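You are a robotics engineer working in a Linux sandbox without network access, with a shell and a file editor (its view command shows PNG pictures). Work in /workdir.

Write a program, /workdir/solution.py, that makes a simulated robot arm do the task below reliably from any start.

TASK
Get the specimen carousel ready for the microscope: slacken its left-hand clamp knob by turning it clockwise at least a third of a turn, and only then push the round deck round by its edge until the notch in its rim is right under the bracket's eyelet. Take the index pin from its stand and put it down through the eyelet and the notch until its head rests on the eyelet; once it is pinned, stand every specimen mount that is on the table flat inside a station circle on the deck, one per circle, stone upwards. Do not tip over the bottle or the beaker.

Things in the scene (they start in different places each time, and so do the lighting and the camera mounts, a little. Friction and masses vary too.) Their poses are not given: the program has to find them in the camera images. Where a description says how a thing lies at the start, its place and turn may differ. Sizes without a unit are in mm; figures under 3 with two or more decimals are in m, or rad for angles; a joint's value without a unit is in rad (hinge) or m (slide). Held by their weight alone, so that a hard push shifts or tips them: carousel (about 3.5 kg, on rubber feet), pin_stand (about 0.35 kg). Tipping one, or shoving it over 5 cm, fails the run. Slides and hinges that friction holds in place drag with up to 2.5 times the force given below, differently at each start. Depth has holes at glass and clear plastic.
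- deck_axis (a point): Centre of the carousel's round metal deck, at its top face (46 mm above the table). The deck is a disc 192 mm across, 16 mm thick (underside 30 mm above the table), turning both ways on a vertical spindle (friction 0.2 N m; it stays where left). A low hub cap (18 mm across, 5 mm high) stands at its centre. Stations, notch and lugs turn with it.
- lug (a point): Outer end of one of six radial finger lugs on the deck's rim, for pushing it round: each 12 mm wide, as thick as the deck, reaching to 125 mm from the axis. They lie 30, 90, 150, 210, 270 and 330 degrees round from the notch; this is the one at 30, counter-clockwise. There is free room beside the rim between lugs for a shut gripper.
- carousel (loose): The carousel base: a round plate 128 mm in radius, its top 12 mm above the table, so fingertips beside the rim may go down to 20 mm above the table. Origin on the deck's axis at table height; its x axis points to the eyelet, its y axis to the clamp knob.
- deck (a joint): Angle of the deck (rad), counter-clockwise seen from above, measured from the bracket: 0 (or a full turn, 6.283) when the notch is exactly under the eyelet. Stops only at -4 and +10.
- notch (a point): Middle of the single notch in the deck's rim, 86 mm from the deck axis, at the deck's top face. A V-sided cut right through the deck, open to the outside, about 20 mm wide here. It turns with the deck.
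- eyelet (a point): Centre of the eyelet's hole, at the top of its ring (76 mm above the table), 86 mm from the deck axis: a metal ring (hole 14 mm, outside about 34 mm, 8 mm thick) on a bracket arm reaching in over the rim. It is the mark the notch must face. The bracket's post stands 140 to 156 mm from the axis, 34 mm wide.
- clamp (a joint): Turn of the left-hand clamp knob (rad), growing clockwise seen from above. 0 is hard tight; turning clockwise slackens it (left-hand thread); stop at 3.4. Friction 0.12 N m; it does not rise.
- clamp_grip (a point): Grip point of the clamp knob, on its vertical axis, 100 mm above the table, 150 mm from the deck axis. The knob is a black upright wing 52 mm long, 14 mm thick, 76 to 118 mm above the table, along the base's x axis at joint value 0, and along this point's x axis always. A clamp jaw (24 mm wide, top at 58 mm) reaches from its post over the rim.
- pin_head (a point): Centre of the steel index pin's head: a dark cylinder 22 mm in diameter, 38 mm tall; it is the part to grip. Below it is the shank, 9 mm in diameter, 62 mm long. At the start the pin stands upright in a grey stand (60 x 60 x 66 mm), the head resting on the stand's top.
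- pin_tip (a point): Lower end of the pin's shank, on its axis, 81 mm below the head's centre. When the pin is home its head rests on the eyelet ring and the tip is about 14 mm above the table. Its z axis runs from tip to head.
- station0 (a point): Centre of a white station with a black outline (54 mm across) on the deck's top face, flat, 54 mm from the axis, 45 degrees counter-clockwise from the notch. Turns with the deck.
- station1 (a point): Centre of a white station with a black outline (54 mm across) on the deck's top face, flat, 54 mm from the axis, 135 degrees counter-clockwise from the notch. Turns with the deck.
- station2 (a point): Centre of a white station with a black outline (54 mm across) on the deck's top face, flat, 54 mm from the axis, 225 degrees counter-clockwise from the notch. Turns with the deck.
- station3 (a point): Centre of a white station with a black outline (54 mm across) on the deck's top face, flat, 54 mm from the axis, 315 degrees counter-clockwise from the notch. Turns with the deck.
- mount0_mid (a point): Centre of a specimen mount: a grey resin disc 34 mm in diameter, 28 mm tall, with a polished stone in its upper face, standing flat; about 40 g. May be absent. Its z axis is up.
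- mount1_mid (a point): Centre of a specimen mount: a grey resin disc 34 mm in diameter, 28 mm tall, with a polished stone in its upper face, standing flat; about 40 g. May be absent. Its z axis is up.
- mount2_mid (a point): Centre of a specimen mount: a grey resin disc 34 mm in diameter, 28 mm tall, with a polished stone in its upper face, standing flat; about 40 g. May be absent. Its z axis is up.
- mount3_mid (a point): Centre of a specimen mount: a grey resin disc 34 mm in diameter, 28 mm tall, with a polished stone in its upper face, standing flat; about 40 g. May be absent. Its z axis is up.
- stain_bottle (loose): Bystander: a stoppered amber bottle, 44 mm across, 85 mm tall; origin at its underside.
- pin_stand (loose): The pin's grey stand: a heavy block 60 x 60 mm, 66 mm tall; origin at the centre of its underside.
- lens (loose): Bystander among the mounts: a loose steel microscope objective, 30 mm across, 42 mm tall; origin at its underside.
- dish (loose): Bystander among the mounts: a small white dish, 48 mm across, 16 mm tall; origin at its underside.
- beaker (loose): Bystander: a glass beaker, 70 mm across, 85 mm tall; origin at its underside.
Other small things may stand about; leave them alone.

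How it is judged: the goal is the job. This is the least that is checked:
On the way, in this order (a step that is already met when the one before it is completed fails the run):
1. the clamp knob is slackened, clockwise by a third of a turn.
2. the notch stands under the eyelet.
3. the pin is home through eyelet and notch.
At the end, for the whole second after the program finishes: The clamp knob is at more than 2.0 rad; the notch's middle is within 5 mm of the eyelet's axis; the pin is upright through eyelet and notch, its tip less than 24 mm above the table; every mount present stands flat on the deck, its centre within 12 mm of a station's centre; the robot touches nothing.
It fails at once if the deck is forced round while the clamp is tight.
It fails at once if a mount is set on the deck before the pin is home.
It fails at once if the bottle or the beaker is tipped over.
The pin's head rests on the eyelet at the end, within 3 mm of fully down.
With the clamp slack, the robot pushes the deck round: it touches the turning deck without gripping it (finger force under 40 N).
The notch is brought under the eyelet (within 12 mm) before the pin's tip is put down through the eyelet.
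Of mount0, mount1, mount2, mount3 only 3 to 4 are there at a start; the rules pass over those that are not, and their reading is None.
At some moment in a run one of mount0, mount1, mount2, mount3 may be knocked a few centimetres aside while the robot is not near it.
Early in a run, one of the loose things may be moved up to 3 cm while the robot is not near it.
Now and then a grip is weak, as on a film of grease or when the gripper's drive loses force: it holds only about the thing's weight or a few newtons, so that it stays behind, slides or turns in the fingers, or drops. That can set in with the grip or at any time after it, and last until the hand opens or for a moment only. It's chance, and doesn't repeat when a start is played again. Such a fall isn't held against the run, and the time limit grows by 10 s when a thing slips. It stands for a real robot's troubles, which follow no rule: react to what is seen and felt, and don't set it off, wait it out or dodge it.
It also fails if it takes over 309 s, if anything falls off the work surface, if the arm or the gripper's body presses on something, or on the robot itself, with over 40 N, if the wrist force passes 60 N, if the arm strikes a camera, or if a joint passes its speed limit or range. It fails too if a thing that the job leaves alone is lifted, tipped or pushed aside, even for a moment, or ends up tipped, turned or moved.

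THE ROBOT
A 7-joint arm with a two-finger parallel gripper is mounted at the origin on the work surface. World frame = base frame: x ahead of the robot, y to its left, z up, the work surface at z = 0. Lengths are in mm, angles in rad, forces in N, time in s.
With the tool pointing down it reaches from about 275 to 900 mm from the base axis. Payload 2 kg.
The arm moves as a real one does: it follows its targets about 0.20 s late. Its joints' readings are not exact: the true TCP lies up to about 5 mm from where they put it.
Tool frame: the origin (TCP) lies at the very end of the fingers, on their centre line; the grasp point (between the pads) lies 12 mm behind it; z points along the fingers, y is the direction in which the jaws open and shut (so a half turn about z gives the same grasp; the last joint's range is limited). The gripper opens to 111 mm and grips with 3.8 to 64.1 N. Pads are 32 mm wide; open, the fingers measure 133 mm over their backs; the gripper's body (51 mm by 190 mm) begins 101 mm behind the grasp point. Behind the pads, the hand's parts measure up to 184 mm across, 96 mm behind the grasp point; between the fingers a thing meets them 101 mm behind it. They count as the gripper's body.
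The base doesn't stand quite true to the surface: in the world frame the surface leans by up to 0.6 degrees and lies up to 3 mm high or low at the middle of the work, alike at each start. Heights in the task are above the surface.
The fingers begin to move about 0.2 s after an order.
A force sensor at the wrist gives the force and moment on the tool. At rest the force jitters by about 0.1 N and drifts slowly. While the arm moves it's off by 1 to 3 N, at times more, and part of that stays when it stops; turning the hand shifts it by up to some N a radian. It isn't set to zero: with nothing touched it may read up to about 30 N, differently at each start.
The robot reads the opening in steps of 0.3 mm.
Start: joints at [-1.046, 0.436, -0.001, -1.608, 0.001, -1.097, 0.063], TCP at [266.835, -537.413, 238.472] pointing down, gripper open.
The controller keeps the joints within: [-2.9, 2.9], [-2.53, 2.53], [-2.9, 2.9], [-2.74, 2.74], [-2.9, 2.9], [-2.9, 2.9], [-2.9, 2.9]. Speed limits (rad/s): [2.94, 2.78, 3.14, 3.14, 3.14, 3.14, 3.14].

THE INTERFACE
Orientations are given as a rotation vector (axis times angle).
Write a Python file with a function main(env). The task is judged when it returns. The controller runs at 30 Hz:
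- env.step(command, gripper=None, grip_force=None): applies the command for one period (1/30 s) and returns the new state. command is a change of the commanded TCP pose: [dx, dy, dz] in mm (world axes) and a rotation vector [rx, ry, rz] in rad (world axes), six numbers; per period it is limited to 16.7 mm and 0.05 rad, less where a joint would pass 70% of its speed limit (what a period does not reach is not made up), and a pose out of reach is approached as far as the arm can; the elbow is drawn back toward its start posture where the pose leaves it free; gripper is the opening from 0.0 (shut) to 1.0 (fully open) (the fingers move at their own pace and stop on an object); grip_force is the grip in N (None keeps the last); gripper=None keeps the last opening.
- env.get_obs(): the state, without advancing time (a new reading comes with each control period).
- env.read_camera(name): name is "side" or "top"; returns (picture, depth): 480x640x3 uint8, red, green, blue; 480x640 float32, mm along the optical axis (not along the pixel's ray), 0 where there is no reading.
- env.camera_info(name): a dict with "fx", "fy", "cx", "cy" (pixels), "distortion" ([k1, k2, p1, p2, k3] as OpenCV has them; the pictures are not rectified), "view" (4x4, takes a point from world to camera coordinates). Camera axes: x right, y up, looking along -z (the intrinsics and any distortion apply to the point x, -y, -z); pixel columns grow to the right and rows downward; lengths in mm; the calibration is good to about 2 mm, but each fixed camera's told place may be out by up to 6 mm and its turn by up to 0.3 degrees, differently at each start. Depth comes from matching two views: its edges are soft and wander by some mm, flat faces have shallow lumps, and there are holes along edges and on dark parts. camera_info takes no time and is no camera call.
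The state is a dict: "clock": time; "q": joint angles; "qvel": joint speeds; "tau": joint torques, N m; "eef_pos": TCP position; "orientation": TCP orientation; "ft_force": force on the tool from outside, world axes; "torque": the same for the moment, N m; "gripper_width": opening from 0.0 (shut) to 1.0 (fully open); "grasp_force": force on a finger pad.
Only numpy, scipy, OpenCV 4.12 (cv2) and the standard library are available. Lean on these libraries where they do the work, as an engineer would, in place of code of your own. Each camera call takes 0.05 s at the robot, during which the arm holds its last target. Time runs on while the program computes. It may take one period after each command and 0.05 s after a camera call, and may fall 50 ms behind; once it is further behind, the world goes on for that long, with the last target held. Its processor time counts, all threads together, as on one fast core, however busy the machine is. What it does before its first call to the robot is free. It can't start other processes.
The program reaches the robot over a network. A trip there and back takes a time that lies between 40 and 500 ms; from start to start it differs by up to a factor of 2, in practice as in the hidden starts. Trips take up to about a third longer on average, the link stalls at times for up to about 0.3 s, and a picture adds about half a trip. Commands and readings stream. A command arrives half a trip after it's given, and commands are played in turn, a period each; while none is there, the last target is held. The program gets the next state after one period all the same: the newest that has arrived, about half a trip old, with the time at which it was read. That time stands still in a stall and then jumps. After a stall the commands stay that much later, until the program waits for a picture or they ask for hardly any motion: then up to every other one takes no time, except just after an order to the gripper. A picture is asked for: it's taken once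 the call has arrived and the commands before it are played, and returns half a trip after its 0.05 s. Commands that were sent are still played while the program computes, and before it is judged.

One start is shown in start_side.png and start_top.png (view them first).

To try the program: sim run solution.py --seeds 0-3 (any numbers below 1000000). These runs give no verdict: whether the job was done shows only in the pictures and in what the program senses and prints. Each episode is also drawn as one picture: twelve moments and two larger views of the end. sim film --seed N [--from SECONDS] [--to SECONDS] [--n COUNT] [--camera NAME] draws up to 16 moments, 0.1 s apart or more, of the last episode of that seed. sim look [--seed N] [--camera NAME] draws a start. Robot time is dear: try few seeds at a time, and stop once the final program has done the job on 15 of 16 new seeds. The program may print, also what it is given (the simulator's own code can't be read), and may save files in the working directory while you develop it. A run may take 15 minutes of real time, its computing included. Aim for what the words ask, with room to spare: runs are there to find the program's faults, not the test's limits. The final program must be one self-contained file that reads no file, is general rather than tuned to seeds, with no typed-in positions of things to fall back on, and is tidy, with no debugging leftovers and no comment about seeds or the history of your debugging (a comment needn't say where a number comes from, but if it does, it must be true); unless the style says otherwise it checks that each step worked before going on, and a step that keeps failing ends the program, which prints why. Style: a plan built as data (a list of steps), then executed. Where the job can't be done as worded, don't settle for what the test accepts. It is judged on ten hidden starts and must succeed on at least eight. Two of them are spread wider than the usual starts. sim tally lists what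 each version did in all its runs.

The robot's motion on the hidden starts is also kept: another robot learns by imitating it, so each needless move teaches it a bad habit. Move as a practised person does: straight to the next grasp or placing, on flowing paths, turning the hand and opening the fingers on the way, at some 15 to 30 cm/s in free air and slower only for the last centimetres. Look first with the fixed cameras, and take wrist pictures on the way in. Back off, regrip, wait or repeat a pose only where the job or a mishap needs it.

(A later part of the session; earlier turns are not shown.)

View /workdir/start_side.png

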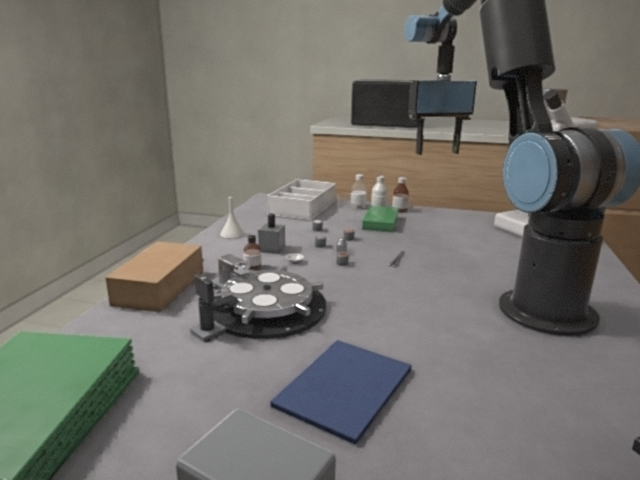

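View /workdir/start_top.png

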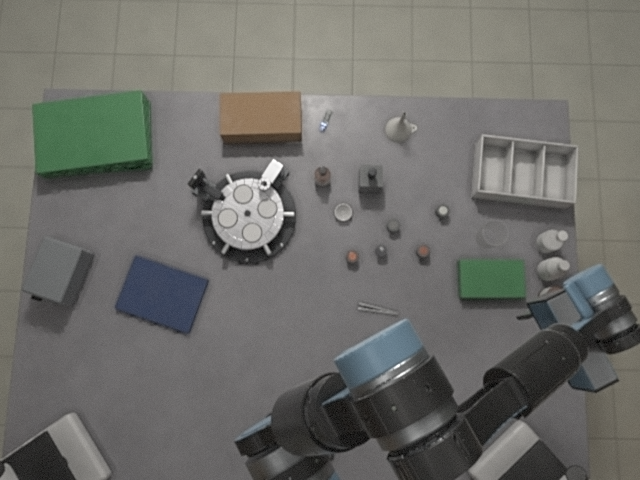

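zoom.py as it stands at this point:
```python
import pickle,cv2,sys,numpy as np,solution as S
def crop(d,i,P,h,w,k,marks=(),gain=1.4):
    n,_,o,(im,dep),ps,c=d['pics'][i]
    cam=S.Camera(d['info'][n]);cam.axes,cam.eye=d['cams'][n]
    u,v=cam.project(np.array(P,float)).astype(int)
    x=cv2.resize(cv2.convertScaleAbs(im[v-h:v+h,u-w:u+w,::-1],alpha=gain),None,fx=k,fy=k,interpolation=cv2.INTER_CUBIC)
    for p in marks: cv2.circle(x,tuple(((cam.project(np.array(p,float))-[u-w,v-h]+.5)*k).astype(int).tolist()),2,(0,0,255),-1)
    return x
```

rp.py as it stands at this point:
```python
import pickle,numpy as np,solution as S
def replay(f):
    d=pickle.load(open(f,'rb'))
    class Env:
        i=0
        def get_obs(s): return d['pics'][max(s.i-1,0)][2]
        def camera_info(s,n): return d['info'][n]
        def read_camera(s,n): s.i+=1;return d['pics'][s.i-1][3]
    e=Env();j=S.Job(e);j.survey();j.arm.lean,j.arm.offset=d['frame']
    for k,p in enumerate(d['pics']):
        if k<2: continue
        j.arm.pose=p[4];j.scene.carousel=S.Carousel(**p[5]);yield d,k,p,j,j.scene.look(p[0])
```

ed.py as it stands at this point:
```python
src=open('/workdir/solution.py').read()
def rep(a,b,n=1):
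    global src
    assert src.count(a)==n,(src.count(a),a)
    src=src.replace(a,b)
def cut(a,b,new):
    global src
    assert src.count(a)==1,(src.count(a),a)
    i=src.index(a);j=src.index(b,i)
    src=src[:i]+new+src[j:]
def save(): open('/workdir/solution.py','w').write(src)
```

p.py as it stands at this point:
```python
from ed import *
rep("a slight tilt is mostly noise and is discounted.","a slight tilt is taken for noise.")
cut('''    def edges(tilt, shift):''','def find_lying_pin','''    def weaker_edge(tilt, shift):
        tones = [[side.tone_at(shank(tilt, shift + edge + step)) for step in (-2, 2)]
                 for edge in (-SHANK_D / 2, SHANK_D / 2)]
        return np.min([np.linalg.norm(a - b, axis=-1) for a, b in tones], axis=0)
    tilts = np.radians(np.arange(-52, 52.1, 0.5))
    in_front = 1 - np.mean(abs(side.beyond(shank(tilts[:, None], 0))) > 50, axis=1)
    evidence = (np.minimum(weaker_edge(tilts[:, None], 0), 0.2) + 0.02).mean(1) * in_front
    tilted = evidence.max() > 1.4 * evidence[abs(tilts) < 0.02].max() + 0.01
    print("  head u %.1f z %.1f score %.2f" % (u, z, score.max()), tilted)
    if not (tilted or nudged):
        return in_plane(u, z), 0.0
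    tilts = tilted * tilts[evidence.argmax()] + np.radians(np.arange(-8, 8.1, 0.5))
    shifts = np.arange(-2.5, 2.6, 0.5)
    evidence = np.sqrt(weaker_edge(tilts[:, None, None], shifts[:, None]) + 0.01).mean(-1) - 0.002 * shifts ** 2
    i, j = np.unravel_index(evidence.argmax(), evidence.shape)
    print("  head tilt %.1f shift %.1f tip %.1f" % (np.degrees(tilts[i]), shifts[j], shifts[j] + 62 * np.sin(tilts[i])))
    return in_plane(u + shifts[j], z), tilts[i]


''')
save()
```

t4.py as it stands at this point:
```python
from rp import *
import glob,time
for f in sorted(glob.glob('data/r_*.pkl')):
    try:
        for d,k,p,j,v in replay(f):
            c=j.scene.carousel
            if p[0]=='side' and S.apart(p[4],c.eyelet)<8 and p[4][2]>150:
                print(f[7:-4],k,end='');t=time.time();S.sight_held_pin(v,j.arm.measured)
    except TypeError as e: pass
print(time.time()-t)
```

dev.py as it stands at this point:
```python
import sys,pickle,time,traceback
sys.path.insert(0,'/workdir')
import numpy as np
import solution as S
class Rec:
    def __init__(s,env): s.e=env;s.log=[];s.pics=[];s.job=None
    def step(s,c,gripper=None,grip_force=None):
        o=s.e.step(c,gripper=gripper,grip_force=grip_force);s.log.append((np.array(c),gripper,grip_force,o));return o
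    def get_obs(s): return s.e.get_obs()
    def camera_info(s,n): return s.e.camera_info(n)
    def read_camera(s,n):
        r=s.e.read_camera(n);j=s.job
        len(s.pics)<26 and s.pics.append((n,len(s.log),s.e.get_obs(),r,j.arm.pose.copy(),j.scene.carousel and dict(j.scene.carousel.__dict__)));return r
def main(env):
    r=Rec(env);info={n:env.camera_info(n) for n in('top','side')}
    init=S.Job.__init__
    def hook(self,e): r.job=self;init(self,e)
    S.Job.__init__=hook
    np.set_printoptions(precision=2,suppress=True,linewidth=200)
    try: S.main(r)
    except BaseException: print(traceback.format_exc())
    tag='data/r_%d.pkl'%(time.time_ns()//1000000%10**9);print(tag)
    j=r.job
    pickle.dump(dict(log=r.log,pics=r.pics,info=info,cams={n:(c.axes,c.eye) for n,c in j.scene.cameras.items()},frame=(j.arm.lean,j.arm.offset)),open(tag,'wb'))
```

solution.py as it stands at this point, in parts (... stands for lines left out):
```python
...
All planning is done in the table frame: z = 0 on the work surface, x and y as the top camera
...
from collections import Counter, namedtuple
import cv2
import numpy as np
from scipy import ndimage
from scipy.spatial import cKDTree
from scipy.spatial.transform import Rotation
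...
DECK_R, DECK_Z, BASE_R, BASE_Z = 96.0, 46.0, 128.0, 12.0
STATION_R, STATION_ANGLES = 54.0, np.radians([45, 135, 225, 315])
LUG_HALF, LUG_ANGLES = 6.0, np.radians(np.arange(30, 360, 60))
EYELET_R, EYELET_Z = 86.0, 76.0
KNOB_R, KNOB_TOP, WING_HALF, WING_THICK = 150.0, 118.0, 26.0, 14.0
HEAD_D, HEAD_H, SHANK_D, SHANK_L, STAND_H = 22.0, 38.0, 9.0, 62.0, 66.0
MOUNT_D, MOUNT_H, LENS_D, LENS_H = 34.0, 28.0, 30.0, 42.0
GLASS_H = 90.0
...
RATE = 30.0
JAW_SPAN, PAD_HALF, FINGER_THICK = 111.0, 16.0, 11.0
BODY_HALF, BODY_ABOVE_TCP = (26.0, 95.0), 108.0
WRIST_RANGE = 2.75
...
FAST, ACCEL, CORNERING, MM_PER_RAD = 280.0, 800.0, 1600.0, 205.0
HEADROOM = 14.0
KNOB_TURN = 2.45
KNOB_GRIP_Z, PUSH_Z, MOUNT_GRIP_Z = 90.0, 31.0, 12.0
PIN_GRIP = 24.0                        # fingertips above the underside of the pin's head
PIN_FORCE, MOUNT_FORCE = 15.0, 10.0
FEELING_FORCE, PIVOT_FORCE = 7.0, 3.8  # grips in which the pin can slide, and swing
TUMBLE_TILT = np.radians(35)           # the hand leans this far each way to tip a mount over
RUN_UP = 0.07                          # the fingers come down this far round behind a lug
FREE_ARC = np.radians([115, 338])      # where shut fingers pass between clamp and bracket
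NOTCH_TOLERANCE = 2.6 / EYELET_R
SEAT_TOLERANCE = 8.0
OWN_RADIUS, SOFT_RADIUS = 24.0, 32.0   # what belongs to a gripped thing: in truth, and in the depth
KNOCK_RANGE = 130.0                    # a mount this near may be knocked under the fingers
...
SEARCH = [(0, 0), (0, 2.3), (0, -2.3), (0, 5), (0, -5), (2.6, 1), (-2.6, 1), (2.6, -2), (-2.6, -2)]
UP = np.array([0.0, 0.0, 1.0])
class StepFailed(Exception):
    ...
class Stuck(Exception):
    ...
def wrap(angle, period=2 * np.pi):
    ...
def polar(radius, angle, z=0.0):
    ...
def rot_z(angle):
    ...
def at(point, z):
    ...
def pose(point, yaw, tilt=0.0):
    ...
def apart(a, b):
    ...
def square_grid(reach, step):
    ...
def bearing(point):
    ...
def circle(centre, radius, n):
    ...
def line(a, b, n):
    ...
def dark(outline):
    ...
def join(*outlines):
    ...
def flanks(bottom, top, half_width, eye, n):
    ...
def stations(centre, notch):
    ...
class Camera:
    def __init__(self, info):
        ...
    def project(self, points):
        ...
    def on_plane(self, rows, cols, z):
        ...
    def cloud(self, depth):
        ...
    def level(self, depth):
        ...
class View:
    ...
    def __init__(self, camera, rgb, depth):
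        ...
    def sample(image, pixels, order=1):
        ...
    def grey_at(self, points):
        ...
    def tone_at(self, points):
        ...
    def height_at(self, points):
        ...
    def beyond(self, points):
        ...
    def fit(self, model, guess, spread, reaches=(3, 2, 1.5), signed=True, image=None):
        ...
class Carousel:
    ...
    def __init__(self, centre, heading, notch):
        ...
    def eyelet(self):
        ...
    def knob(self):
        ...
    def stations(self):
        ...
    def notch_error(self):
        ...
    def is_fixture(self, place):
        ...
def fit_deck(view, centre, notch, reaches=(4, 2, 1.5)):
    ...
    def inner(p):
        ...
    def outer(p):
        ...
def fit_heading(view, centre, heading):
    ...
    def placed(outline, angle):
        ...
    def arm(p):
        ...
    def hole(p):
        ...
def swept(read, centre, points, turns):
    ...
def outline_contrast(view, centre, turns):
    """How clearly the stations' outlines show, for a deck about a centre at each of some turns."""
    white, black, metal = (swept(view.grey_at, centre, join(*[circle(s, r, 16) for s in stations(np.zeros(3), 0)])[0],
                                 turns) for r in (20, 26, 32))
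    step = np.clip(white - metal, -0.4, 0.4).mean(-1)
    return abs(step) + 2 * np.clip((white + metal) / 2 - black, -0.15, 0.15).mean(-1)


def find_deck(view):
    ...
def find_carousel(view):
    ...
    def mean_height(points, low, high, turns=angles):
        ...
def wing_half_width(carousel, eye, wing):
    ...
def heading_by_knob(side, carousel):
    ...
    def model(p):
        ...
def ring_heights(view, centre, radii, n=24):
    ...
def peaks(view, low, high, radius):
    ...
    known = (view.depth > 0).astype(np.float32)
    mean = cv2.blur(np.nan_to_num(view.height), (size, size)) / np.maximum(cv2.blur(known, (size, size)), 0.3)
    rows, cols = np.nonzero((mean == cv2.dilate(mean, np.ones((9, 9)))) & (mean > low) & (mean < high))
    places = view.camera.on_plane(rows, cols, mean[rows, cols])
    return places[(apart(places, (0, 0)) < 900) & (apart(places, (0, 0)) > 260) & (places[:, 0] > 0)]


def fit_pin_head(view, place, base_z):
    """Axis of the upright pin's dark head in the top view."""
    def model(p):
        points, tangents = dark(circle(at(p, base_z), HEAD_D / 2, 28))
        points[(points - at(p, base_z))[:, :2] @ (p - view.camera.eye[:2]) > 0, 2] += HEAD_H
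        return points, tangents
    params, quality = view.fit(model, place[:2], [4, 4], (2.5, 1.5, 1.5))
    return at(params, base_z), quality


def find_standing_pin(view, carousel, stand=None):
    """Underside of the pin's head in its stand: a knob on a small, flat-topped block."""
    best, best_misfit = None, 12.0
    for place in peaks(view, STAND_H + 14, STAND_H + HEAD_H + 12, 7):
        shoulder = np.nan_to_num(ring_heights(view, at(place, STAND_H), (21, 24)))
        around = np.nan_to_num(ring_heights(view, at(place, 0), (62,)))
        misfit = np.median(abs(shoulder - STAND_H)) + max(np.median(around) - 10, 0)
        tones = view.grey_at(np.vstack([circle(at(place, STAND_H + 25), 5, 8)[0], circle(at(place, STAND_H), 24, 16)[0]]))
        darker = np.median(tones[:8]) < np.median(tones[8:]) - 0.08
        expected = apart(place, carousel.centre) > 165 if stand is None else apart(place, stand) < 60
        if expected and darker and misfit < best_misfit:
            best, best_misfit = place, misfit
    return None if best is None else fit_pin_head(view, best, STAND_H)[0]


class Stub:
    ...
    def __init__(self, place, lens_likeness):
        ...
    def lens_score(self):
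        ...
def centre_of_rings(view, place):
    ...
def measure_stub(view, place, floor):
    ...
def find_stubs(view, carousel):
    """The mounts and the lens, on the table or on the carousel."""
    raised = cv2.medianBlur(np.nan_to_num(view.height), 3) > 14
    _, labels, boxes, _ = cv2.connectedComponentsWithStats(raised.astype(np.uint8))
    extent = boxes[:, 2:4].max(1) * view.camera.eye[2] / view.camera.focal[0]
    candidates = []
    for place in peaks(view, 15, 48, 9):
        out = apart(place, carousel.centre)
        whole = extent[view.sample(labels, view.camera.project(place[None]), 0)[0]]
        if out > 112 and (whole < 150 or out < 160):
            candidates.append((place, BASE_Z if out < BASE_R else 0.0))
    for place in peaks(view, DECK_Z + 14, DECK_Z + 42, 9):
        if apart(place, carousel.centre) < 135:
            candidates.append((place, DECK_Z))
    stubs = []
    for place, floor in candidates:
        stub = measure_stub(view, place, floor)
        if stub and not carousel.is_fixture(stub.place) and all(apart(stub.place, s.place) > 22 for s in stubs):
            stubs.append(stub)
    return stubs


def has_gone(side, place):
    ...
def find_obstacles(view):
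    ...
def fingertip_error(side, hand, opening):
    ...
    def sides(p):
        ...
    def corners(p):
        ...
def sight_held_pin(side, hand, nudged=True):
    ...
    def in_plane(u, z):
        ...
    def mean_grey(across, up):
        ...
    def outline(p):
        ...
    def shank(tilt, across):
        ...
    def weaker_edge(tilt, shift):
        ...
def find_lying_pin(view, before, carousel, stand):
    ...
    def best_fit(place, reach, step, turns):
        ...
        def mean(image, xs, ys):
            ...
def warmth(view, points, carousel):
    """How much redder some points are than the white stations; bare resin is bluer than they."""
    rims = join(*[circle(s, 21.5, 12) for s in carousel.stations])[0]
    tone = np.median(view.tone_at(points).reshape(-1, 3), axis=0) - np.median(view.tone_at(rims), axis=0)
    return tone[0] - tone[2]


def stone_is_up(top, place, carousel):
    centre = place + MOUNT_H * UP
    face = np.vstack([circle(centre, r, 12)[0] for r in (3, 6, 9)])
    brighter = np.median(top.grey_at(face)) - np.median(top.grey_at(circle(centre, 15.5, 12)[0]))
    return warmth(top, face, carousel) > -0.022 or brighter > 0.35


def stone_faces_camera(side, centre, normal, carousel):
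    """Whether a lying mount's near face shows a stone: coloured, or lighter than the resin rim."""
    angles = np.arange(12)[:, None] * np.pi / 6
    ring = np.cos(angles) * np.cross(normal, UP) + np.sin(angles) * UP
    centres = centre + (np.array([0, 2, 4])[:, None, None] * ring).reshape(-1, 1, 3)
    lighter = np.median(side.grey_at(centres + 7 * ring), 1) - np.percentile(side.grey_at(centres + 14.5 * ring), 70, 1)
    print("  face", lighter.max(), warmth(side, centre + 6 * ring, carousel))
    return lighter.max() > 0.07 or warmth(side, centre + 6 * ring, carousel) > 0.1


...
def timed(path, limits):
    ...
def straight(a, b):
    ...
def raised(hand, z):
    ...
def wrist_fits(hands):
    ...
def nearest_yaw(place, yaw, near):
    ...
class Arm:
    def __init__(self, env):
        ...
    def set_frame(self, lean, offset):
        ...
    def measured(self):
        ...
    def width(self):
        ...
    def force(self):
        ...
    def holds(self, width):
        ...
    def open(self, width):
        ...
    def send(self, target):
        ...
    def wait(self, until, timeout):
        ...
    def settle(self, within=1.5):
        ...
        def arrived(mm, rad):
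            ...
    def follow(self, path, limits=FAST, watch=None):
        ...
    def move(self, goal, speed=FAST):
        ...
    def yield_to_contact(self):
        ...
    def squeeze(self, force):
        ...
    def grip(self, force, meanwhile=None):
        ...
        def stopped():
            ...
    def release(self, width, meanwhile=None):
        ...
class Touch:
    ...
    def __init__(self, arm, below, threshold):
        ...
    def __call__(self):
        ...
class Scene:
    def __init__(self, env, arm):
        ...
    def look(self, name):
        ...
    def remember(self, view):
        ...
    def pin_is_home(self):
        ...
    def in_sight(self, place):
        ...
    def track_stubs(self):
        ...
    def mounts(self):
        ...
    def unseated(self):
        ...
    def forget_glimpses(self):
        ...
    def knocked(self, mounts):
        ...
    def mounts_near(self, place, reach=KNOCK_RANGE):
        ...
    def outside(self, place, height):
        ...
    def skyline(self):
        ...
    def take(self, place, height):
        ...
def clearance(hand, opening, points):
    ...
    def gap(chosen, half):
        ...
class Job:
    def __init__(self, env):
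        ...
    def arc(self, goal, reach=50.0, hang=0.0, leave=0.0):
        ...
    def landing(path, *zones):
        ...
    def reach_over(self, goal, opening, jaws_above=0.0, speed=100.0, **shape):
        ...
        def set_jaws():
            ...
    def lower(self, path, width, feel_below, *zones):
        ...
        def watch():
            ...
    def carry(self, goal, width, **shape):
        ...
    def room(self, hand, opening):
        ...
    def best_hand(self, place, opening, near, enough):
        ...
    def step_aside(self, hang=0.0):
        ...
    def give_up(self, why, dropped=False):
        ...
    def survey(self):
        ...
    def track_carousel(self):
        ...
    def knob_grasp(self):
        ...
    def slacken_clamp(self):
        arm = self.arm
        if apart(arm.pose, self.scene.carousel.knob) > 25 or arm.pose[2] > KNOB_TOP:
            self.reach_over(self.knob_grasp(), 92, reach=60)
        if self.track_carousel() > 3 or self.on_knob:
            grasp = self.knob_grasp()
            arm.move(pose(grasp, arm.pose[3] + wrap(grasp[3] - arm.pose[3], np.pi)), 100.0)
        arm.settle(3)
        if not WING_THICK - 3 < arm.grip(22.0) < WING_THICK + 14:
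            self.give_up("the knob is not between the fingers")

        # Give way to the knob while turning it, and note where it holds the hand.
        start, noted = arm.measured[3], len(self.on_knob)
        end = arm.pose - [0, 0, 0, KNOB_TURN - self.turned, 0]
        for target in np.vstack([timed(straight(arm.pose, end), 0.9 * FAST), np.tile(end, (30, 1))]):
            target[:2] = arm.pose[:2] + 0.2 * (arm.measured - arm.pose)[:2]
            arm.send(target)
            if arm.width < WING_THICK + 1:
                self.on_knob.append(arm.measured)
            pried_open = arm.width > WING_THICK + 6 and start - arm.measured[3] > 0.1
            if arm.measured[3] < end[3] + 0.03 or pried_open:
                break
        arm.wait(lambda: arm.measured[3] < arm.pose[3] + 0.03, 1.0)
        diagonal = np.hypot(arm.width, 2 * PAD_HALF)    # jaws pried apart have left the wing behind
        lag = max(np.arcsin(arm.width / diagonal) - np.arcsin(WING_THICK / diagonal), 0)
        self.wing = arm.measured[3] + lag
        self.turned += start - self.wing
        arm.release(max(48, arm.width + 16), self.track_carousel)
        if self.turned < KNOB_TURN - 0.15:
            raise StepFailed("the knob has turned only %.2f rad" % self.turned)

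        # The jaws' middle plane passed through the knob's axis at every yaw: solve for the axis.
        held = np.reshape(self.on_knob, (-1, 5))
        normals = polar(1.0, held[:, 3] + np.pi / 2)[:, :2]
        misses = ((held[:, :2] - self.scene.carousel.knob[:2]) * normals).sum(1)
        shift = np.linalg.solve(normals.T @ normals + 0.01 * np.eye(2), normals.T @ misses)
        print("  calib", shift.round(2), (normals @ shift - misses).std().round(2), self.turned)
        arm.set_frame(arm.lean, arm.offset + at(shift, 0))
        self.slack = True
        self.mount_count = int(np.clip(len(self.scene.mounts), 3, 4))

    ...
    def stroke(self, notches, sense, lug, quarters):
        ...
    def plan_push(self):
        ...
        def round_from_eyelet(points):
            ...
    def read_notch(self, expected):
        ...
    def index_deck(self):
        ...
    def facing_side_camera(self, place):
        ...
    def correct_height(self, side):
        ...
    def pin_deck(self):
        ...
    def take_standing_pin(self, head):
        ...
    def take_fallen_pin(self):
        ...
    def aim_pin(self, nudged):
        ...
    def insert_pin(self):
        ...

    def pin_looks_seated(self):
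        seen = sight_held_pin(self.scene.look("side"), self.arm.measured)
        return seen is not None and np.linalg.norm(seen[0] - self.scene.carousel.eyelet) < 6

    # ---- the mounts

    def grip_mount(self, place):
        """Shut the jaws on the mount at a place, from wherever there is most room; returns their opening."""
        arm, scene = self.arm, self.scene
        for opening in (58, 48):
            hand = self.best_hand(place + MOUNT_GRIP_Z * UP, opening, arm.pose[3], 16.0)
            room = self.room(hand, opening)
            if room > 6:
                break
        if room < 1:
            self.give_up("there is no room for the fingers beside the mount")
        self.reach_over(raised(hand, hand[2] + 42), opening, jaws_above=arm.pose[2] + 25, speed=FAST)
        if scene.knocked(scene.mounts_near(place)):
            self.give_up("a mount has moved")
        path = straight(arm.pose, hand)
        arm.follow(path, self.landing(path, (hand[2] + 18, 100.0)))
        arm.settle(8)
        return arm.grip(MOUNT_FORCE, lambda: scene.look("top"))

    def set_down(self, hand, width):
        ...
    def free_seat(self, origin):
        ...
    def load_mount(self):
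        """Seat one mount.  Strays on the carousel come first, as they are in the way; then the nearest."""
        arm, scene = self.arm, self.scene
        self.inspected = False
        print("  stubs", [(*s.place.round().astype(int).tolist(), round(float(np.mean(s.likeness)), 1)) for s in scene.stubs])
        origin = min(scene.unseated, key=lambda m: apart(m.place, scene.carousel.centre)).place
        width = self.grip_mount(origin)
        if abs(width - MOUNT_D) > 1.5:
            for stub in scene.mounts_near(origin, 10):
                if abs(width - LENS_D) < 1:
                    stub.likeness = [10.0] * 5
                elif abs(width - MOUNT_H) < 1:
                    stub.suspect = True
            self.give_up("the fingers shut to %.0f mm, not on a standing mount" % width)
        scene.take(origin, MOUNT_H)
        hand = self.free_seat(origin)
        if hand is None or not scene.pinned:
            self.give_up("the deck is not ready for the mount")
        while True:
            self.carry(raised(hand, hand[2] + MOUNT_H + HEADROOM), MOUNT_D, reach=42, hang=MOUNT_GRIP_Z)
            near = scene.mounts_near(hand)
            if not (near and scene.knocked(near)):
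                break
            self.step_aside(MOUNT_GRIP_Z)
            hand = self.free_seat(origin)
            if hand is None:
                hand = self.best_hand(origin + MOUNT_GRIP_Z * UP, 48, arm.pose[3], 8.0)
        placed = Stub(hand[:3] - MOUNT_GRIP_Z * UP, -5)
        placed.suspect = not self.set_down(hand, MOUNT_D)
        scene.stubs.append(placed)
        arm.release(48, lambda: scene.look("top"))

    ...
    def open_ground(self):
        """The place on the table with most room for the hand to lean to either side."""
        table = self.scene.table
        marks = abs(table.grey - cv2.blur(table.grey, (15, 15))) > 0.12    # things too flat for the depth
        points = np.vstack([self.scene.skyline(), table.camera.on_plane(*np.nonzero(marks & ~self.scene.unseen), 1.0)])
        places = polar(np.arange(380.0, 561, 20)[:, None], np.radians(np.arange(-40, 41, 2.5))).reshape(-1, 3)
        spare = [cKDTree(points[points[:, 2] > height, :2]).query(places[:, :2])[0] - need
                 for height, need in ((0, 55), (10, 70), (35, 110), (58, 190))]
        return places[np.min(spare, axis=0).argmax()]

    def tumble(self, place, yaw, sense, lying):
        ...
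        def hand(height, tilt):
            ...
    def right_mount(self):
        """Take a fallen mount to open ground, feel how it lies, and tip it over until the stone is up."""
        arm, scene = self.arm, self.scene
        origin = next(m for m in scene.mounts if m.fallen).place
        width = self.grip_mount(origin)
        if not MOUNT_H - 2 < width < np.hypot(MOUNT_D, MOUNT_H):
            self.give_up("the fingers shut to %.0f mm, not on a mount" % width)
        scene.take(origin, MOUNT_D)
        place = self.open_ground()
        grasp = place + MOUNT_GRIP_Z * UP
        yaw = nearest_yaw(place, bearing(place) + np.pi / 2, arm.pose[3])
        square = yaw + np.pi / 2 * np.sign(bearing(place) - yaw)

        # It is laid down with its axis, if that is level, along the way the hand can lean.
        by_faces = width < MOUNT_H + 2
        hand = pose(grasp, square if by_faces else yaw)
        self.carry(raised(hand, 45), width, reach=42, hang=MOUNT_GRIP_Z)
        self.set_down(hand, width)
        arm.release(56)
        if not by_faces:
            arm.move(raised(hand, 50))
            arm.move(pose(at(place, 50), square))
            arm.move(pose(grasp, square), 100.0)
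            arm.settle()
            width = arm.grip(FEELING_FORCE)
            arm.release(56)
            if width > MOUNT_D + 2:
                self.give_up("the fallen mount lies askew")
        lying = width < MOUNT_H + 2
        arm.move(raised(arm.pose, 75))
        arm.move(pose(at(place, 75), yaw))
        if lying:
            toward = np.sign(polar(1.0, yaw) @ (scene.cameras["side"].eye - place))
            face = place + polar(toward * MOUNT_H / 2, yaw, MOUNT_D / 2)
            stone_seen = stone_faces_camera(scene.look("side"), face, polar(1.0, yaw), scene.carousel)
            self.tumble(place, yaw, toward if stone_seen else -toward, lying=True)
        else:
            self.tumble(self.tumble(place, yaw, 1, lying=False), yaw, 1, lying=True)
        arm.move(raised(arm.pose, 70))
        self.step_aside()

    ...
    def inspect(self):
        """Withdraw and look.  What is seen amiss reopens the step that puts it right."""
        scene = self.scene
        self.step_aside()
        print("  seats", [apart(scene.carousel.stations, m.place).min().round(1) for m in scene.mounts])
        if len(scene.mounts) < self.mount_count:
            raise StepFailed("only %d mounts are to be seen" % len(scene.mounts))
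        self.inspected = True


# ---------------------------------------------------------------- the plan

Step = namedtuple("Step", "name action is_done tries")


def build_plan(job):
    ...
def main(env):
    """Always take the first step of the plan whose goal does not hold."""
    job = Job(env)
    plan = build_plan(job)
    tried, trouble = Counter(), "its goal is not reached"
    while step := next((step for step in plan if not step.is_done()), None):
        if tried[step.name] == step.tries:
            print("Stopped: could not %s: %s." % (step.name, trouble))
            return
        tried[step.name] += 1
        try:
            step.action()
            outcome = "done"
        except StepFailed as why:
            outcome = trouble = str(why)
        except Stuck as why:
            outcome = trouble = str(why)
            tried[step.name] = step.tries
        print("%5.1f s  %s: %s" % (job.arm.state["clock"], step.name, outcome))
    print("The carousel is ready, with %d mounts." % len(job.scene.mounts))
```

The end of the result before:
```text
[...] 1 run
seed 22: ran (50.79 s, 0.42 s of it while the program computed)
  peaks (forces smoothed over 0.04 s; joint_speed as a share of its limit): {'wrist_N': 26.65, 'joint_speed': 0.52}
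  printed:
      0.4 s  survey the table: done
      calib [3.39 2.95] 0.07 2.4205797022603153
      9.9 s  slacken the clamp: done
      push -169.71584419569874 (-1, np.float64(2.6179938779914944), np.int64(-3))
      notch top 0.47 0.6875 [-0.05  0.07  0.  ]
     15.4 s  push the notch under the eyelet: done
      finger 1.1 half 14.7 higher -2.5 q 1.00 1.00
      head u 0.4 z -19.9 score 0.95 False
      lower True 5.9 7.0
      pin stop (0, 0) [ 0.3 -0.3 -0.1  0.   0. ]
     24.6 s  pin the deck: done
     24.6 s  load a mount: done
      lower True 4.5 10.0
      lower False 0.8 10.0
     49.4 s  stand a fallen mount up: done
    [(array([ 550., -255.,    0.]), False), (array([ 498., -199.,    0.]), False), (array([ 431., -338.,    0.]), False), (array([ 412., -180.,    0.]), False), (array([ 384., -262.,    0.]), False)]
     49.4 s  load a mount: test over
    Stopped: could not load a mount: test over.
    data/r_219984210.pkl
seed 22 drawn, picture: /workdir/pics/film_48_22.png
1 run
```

```bash
cd /workdir && cat > t6.py <<'E'
import pickle,cv2,numpy as np,solution as S
from zoom import crop
rows=[]
for f,P in (('data/r_220037689.pkl',(409,-280,20)),('data/r_219984210.pkl',(412,-180,20))):
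    d=pickle.load(open(f,'rb'))
    print([(i,p[0],round(p[2]['clock']),p[4].round(1)) for i,p in enumerate(d['pics'])])
    ims=[crop(d,i,P,50,50,3) for i in range(len(d['pics']))][:10]
    ims+=[ims[0]*0]*(10-len(ims))
    rows+=[np.hstack(ims[:5]),np.hstack(ims[5:])]
cv2.imwrite('pics/a.png',np.vstack(rows))
E
python t6.py
```

View /workdir/pics/a.png

```text
[(0, 'top', 0, array([ 266.9, -537.3,  238.1,   -1.1,    0. ])), (1, 'side', 0, array([ 266.9, -537.3,  238.1,   -1.1,    0. ])), (2, 'side', 33, array([ 4.474e+02, -6.600e+01,  5.400e+01,  4.000e-01,  0.000e+00])), (3, 'top', 34, array([ 4.474e+02, -6.600e+01,  1.200e+01,  4.000e-01,  0.000e+00])), (4, 'top', 55, array([575.4, 366.9, 175. ,   1.6,   0. ])), (5, 'side', 57, array([446.7,   2.1,  54. ,   1.6,   0. ])), (6, 'top', 58, array([446.7,   2.1,  12. ,   1.6,   0. ])), (7, 'side', 67, array([ 400.6, -126.3,   75. ,    1.3,    0. ])), (8, 'top', 80, array([575.4, 366.9, 175. ,   1.3,   0. ]))]
[(0, 'top', 0, array([ 266.9, -537.3,  238. ,   -1.1,    0. ])), (1, 'side', 0, array([ 266.9, -537.3,  238. ,   -1.1,    0. ])), (2, 'side', 26, array([ 4.360e+02, -1.039e+02,  5.400e+01,  4.000e-01,  0.000e+00])), (3, 'top', 27, array([ 4.360e+02, -1.039e+02,  1.200e+01,  4.000e-01,  0.000e+00])), (4, 'top', 49, array([554.8, 269.4, 175. ,   1. ,   0. ]))]
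```

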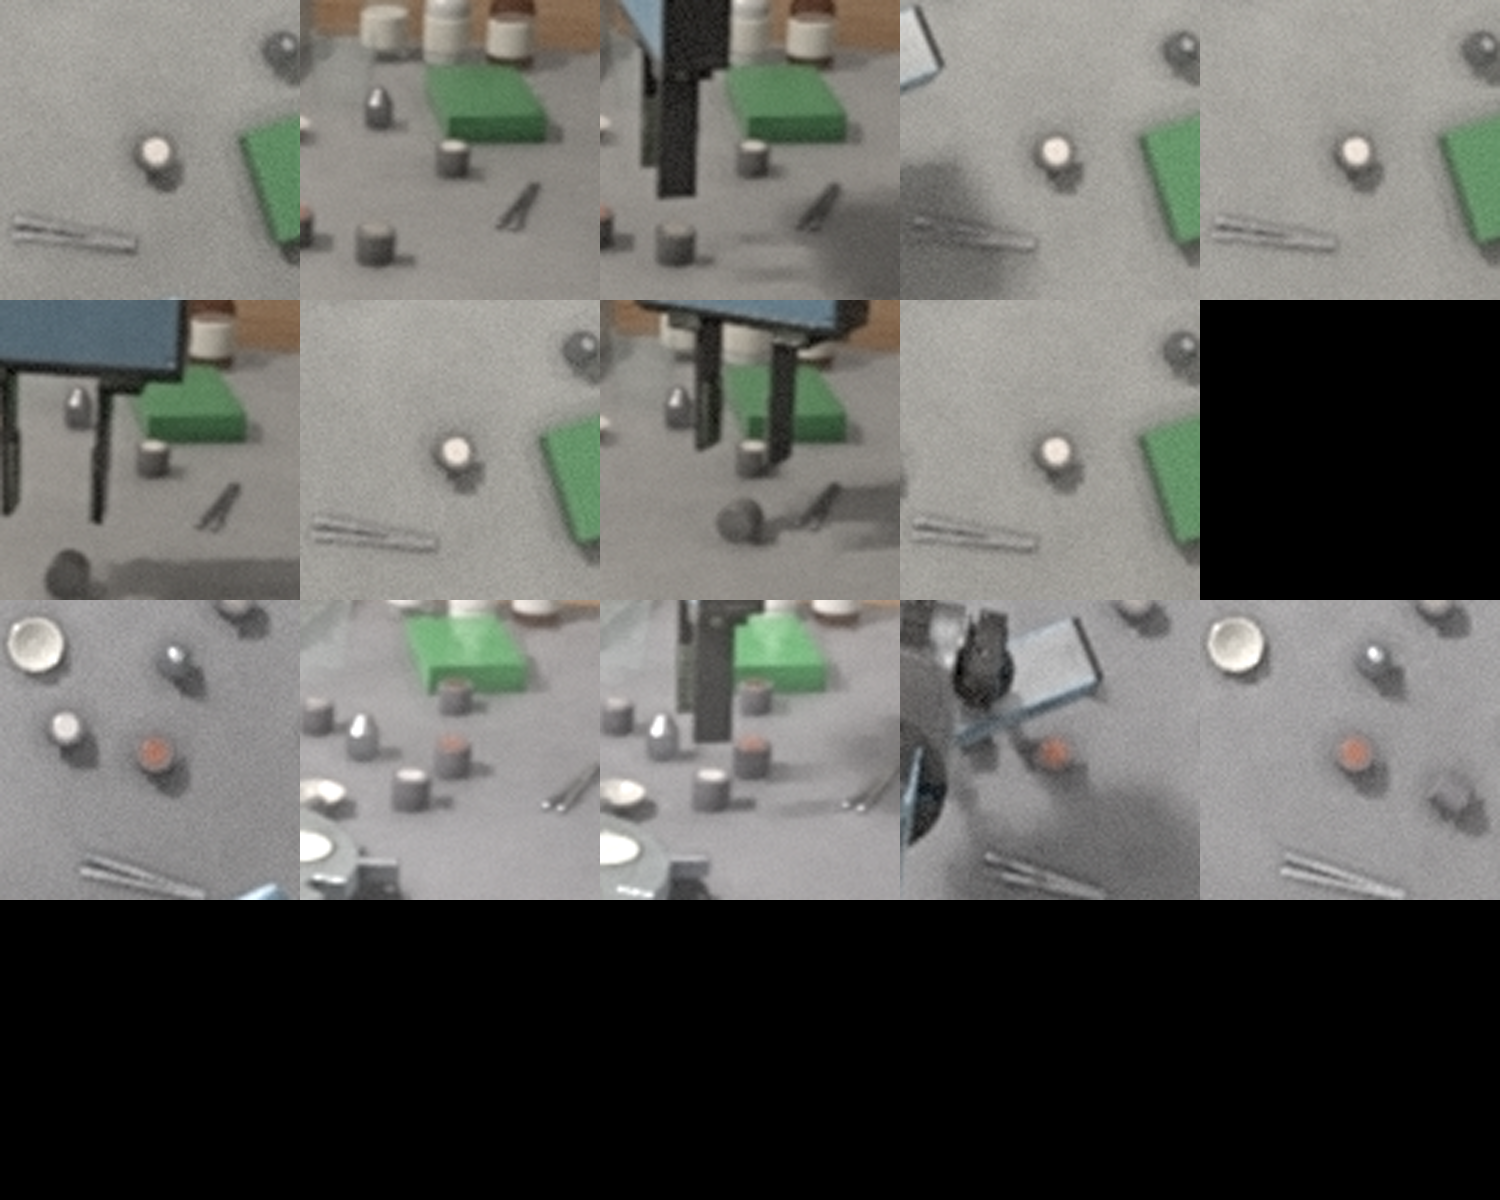

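```bash
cd /workdir && cat > t7.py <<'E'
from rp import *
from zoom import crop
import cv2,glob
np.set_printoptions(linewidth=200,precision=3,suppress=True)
R=[]
for f in sorted(glob.glob('data/r_*.pkl')):
    try:
        acc={}
        for d,k,p,j,v in replay(f):
            if p[0]=='top':
                t=j.scene.table;c=j.scene.carousel
                for s in j.scene.mounts:
                    if j.scene.in_sight(s.place):
                        key=next((q for q in acc if np.hypot(q[0]-s.place[0],q[1]-s.place[1])<10),tuple(s.place.round().astype(int).tolist()))
                        ce=s.place+28*S.UP;face=np.vstack([S.circle(ce,r,12)[0] for r in (3,6,9)])
                        br=np.median(t.grey_at(face))-np.median(t.grey_at(S.circle(ce,15.5,12)[0]))
                        g=t.grey_at(np.vstack([S.circle(ce,r,16)[0] for r in (4,7,10)]))
                        tf=np.median(t.tone_at(face),0);tr=np.median(t.tone_at(S.circle(ce,15,16)[0]),0)
                        acc.setdefault(key,[]).append(([S.warmth(t,face,c),br,g.std(),(tf[0]-tf[2])-(tr[0]-tr[2])],crop(d,k,ce,12,12,4)))
        for q,a in acc.items():
            for x in (a[-1:] ): R.append((x[0],x[1],f[7:-4],q))
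    except TypeError as e: pass
R=[r for r in R if r[0][0]<0.12 and r[0][1]<0.5]
R.sort(key=lambda r:r[0][0])
ims=[]
for r in R:
    im=np.vstack([r[1],np.zeros((50,96,3),np.uint8)])
    for n,tx in enumerate(("%.3f %.2f"%tuple(r[0][:2]),"%.3f %.3f"%tuple(r[0][2:]),r[2][-5:]+" %d"%r[3][0])): cv2.putText(im,tx,(0,110+15*n),0,.4,(255,255,255))
    ims.append(im)
ims+=[ims[0]*0]*(-len(ims)%15)
cv2.imwrite('pics/a.png',np.vstack([np.hstack(ims[i:i+15]) for i in range(0,len(ims),15)]))
E
python t7.py 2>&1 | tail
```

View /workdir/pics/a.png

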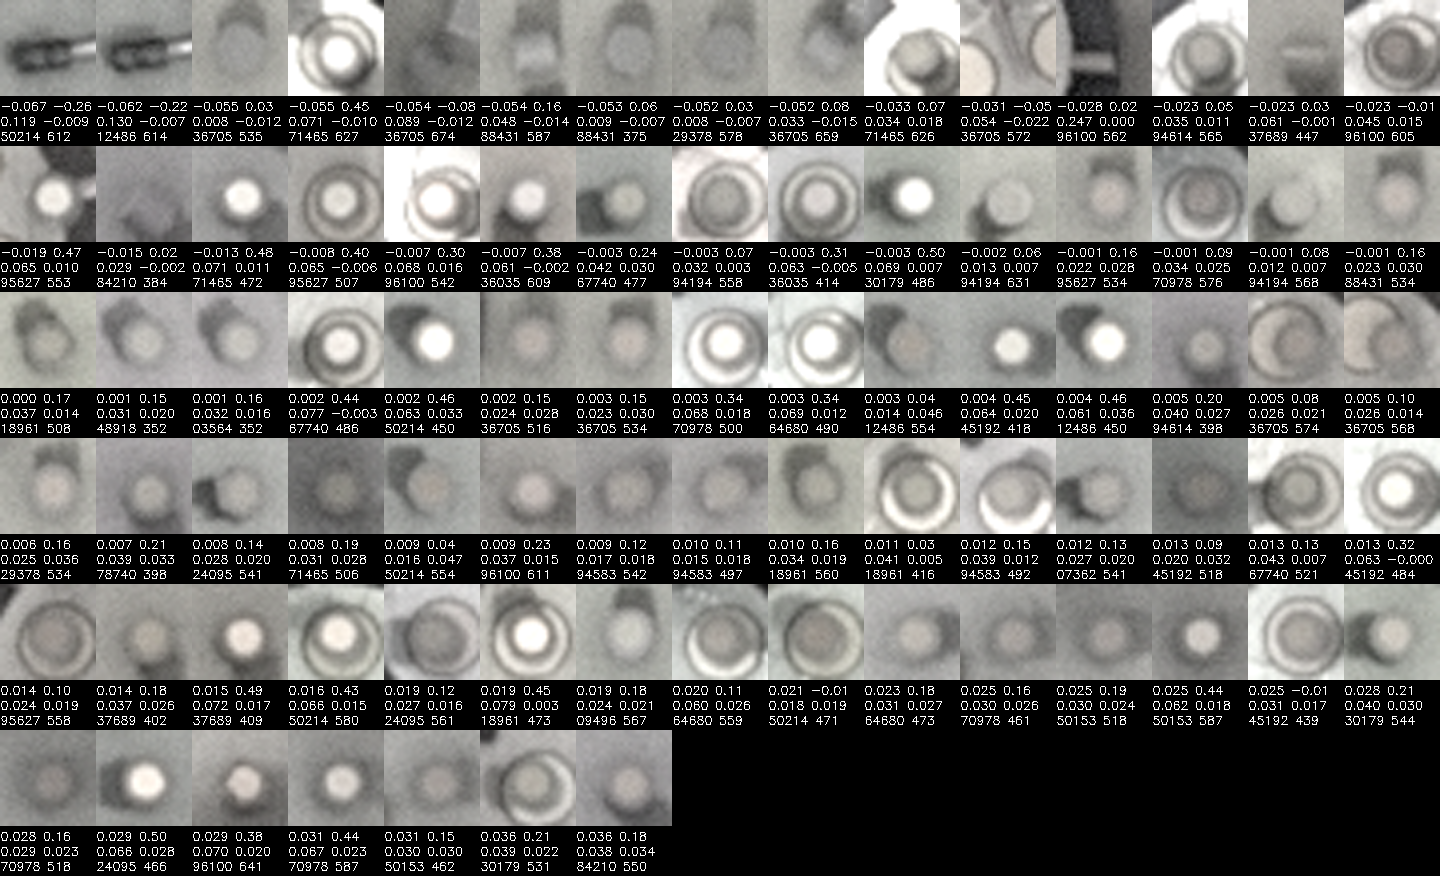

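```bash
cd /workdir && cat > p.py <<'E'
from ed import *
import ed,re
cut('def stone_is_up(','def stone_faces_camera','''def stone_is_up(top, place, carousel):
    """Whether a mount's upper face shows a stone: lighter or warmer in colour than its resin rim."""
    centre = place + MOUNT_H * UP
    face, rim = np.vstack([circle(centre, r, 12)[0] for r in (3, 6, 9)]), circle(centre, 15.2, 16)[0]
    lighter = np.median(top.grey_at(face)) - np.median(top.grey_at(rim))
    return lighter > 0.28 or 3 * warmth(top, face, carousel) - 2 * warmth(top, rim, carousel) + 0.1 * lighter > -0.006


''')
save()
E
python p.py; cp solution.py sol_dbg.py
cat > p.py <<'E'
from ed import *
import ed,re
ed.src=re.sub(r'(?m)^ *print\("  .*\n','',ed.src)
rep("start, noted = arm.measured[3], len(self.on_knob)","start = arm.measured[3]")
rep("    raised = cv2.medianBlur(np.nan_to_num(view.height), 3) > 14","    proud = cv2.medianBlur(np.nan_to_num(view.height), 3) > 14")
rep("connectedComponentsWithStats(raised.astype","connectedComponentsWithStats(proud.astype")
cut("def fit_pin_head(","def find_standing_pin",'''def fit_pin_head(view, place):
    """Underside of the standing pin's dark head, from its outline in the top view."""
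    def model(p):
        points, tangents = dark(circle(at(p, STAND_H), HEAD_D / 2, 28))
        points[(points[:, :2] - p) @ (p - view.camera.eye[:2]) > 0, 2] += HEAD_H
        return points, tangents
    return at(view.fit(model, place[:2], [4, 4], (2.5, 1.5, 1.5))[0], STAND_H)


''')
rep("fit_pin_head(view, best, STAND_H)[0]","fit_pin_head(view, best)")
rep('''        tones = view.grey_at(np.vstack([circle(at(place, STAND_H + 25), 5, 8)[0], circle(at(place, STAND_H), 24, 16)[0]]))
        darker = np.median(tones[:8]) < np.median(tones[8:]) - 0.08
''','''        head, block = circle(at(place, STAND_H + 25), 5, 8)[0], circle(at(place, STAND_H), 24, 16)[0]
        darker = np.median(view.grey_at(head)) < np.median(view.grey_at(block)) - 0.08
''')
rep('''    white, black, metal = (swept(view.grey_at, centre, join(*[circle(s, r, 16) for s in stations(np.zeros(3), 0)])[0],
                                 turns) for r in (20, 26, 32))
''','''    rings = (join(*[circle(s, r, 16) for s in stations(np.zeros(3), 0)])[0] for r in (20, 26, 32))
    white, black, metal = (swept(view.grey_at, centre, ring, turns) for ring in rings)
''')
rep('''    lighter = np.median(side.grey_at(centres + 7 * ring), 1) - np.percentile(side.grey_at(centres + 14.5 * ring), 70, 1)
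''','''    middle, rim = (side.grey_at(centres + radius * ring) for radius in (7, 14.5))
    lighter = np.median(middle, 1) - np.percentile(rim, 70, 1)
''')
rep('''        points = np.vstack([self.scene.skyline(), table.camera.on_plane(*np.nonzero(marks & ~self.scene.unseen), 1.0)])
''','''        flat_things = table.camera.on_plane(*np.nonzero(marks & ~self.scene.unseen), 1.0)
        points = np.vstack([self.scene.skyline(), flat_things])
''')
rep('''    print("The carousel is ready, with %d mounts." % len(job.scene.mounts))''','''    print("The carousel is ready: %s." % job.summary())''')
rep('''        self.inspected = True
''','''        self.inspected = True

    def summary(self):
        carousel, mounts = self.scene.carousel, self.scene.mounts
        worst = max(apart(carousel.stations, m.place).min() for m in mounts)
        return "knob turned %.2f rad, notch %.1f mm off the eyelet, pin home, %d mounts within %.1f mm of centre" % (
            self.turned, abs(carousel.notch_error) * EYELET_R, len(mounts), worst)
''')
save()
E
python p.py; grep -n "print(" solution.py; awk 'length>120{print FILENAME": "FNR": "length}' solution.py; python -m pyflakes solution.py 2>&1 | head
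python - <<'E'
import ast,re,collections
s=open('/workdir/solution.py').read();t=ast.parse(s)
names=collections.Counter(re.findall(r'[A-Za-z_]\w*',s))
print([n for n,c in names.items() if c==1 and (n.isupper() or re.search(r'def %s\b|self\.%s\b'%(n,n),s))])
for f in ast.walk(t):
    if isinstance(f,ast.FunctionDef):
        st={n.id for n in ast.walk(f) if isinstance(n,ast.Name) and isinstance(n.ctx,ast.Store)}|{a.arg for a in f.args.args}
        ld={n.id for n in ast.walk(f) if isinstance(n,ast.Name) and isinstance(n.ctx,ast.Load)}
        if st-ld-{'_','self'}: print(f.name,st-ld)
E
```

```text
1542:            print("Stopped: could not %s: %s." % (step.name, trouble))
1553:        print("%5.1f s  %s: %s" % (job.arm.state["clock"], step.name, outcome))
1554:    print("The carousel is ready: %s." % job.summary())
['N', 'INTER_LINEAR', 'INTER_AREA', 'MORPH_OPEN', 'ZYX', '__call__', 'main']
```

```bash
cd /workdir && cat > p.py <<'E'
from ed import *
rep('''    def grip_mount(self, place):
        """Shut the jaws on the mount at a place, from wherever there is most room; returns their opening."""
        arm, scene = self.arm, self.scene
        for opening in (58, 48):
            hand = self.best_hand(place + MOUNT_GRIP_Z * UP, opening, arm.pose[3], 16.0)
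            room = self.room(hand, opening)
            if room > 6:
                break
        if room < 1:
            self.give_up("there is no room for the fingers beside the mount")
''','''    def mount_grasp(self, place):
        """Hand pose and opening for the mount at a place, or None if it is hemmed in."""
        for opening, least_room in ((58, 6), (48, 1)):
            hand = self.best_hand(place + MOUNT_GRIP_Z * UP, opening, self.arm.pose[3], 16.0)
            if self.room(hand, opening) > least_room:
                return hand, opening
        return None

    def grip_mount(self, mounts):
        """Shut the jaws on the first of these mounts that they can get at; returns its place and their opening."""
        arm, scene = self.arm, self.scene
        for mount in mounts:
            if grasp := self.mount_grasp(mount.place):
                break
        else:
            self.give_up("there is no room for the fingers beside the mount")
        place, (hand, opening) = mount.place, grasp
''')
rep('''        return arm.grip(MOUNT_FORCE, lambda: scene.look("top"))''','''        return place, arm.grip(MOUNT_FORCE, lambda: scene.look("top"))''')
rep('''        origin = min(scene.unseated, key=lambda m: apart(m.place, scene.carousel.centre)).place
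        width = self.grip_mount(origin)
''','''        origin, width = self.grip_mount(sorted(scene.unseated, key=lambda m: apart(m.place, scene.carousel.centre)))
''')
rep('''        origin = next(m for m in scene.mounts if m.fallen).place
        width = self.grip_mount(origin)
''','''        origin, width = self.grip_mount([m for m in scene.mounts if m.fallen])
''')
save()
E
python p.py; python -c "import solution"; for s in 100-101 102-103 104-105 106-107; do sim run solution.py --seeds $s > f$s.txt 2>&1 & done; wait; cat f10[0-7]-*.txt
```

```text
seed 100: ran (57.13 s, 0.58 s of it while the program computed)
  peaks (forces smoothed over 0.04 s; joint_speed as a share of its limit): {'wrist_N': 25.16, 'joint_speed': 0.46}
  printed:
      0.4 s  survey the table: done
      9.0 s  slacken the clamp: done
     12.8 s  push the notch under the eyelet: done
     23.5 s  pin the deck: done
     29.9 s  load a mount: done
     37.7 s  load a mount: done
     45.9 s  load a mount: done
     53.7 s  load a mount: done
     55.7 s  withdraw and inspect: done
    The carousel is ready: knob turned 2.42 rad, notch 0.3 mm off the eyelet, pin home, 4 mounts within 3.7 mm of centre.
seed 101: ran (60.1 s, 0.64 s of it while the program computed)
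  peaks (forces smoothed over 0.04 s; joint_speed as a share of its limit): {'wrist_N': 29.12, 'joint_speed': 0.43}
  printed:
      0.6 s  survey the table: done
      9.9 s  slacken the clamp: done
     14.9 s  push the notch under the eyelet: done
     25.3 s  pin the deck: done
     31.5 s  load a mount: a mount has moved
     39.2 s  load a mount: done
     47.4 s  load a mount: done
     56.6 s  load a mount: done
     58.7 s  withdraw and inspect: done
    The carousel is ready: knob turned 2.42 rad, notch 0.5 mm off the eyelet, pin home, 3 mounts within 1.5 mm of centre.
seed 100 drawn, picture: /workdir/pics/film_56_100.png
seed 101 drawn, picture: /workdir/pics/film_56_101.png
2 run
seed 102: ran (2.86 s, 0.26 s of it while the program computed)
  peaks (forces smoothed over 0.04 s; joint_speed as a share of its limit): {'wrist_N': 0.02, 'joint_speed': 0.0}
  printed:
      0.4 s  survey the table: the two cameras do not agree on the carousel
      0.9 s  survey the table: the two cameras do not agree on the carousel
      1.4 s  survey the table: the two cameras do not agree on the carousel
    Stopped: could not survey the table: the two cameras do not agree on the carousel.
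seed 103: ran (48.03 s, 0.23 s of it while the program computed)
  peaks (forces smoothed over 0.04 s; joint_speed as a share of its limit): {'wrist_N': 13.4, 'joint_speed': 0.5}
  printed:
      0.5 s  survey the table: done
      9.0 s  slacken the clamp: done
     13.8 s  push the notch under the eyelet: done
     46.5 s  pin the deck: the pin finds no way through the eyelet
    Stopped: could not pin the deck: the pin finds no way through the eyelet.
seed 103 drawn, picture: /workdir/pics/film_51_103.png
2 run
seed 104: ran (49.42 s, 0.51 s of it while the program computed)
  peaks (forces smoothed over 0.04 s; joint_speed as a share of its limit): {'wrist_N': 28.67, 'joint_speed': 0.48}
  printed:
      0.5 s  survey the table: done
      8.9 s  slacken the clamp: done
     15.5 s  push the notch under the eyelet: done
     26.5 s  pin the deck: done
     32.4 s  load a mount: done
     39.0 s  load a mount: done
     46.3 s  load a mount: done
     48.0 s  withdraw and inspect: done
    The carousel is ready: knob turned 2.42 rad, notch 0.1 mm off the eyelet, pin home, 3 mounts within 2.1 mm of centre.
seed 105: ran (72.45 s, 0.68 s of it while the program computed)
  peaks (forces smoothed over 0.04 s; joint_speed as a share of its limit): {'wrist_N': 25.87, 'joint_speed': 0.47}
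  printed:
      0.5 s  survey the table: done
      9.4 s  slacken the clamp: done
     15.2 s  push the notch under the eyelet: done
     25.5 s  pin the deck: done
     32.8 s  load a mount: done
     41.0 s  load a mount: done
     50.8 s  load a mount: done
     59.9 s  load a mount: it slipped out of the fingers
     69.0 s  load a mount: done
     71.0 s  withdraw and inspect: done
    The carousel is ready: knob turned 2.42 rad, notch 0.6 mm off the eyelet, pin home, 4 mounts within 0.9 mm of centre.
seed 104 drawn, picture: /workdir/pics/film_55_104.png
seed 105 drawn, picture: /workdir/pics/film_55_105.png
2 run
seed 106: stopped at 56.68 s: the force at the wrist passed 60 N (56.68 s, 0.79 s of it while the program computed)
  peaks (forces smoothed over 0.04 s; joint_speed as a share of its limit): {'wrist_N': 69.26, 'joint_speed': 0.39}
  printed:
      0.6 s  survey the table: done
      9.2 s  slacken the clamp: done
     13.2 s  push the notch under the eyelet: done
     23.1 s  pin the deck: done
     30.0 s  load a mount: done
     38.6 s  load a mount: done
     47.5 s  load a mount: done
     49.9 s  load a mount: there is no room for the fingers beside the mount
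     50.8 s  load a mount: there is no room for the fingers beside the mount
     51.6 s  load a mount: there is no room for the fingers beside the mount
     52.5 s  load a mount: there is no room for the fingers beside the mount
     53.5 s  load a mount: there is no room for the fingers beside the mount
     54.4 s  load a mount: there is no room for the fingers beside the mount
seed 107: ran (61.14 s, 0.43 s of it while the program computed)
  peaks (forces smoothed over 0.04 s; joint_speed as a share of its limit): {'wrist_N': 26.93, 'joint_speed': 0.47}
  printed:
      0.7 s  survey the table: done
     10.0 s  slacken the clamp: done
     16.5 s  push the notch under the eyelet: done
     25.2 s  pin the deck: done
     32.0 s  load a mount: done
     40.0 s  load a mount: done
     49.2 s  load a mount: done
     51.4 s  withdraw and inspect: done
     57.6 s  load a mount: done
     59.7 s  withdraw and inspect: done
    The carousel is ready: knob turned 2.42 rad, notch 0.4 mm off the eyelet, pin home, 3 mounts within 3.7 mm of centre.
seed 106 drawn, picture: /workdir/pics/film_57_106.png
seed 107 drawn, picture: /workdir/pics/film_57_107.png
2 run
```

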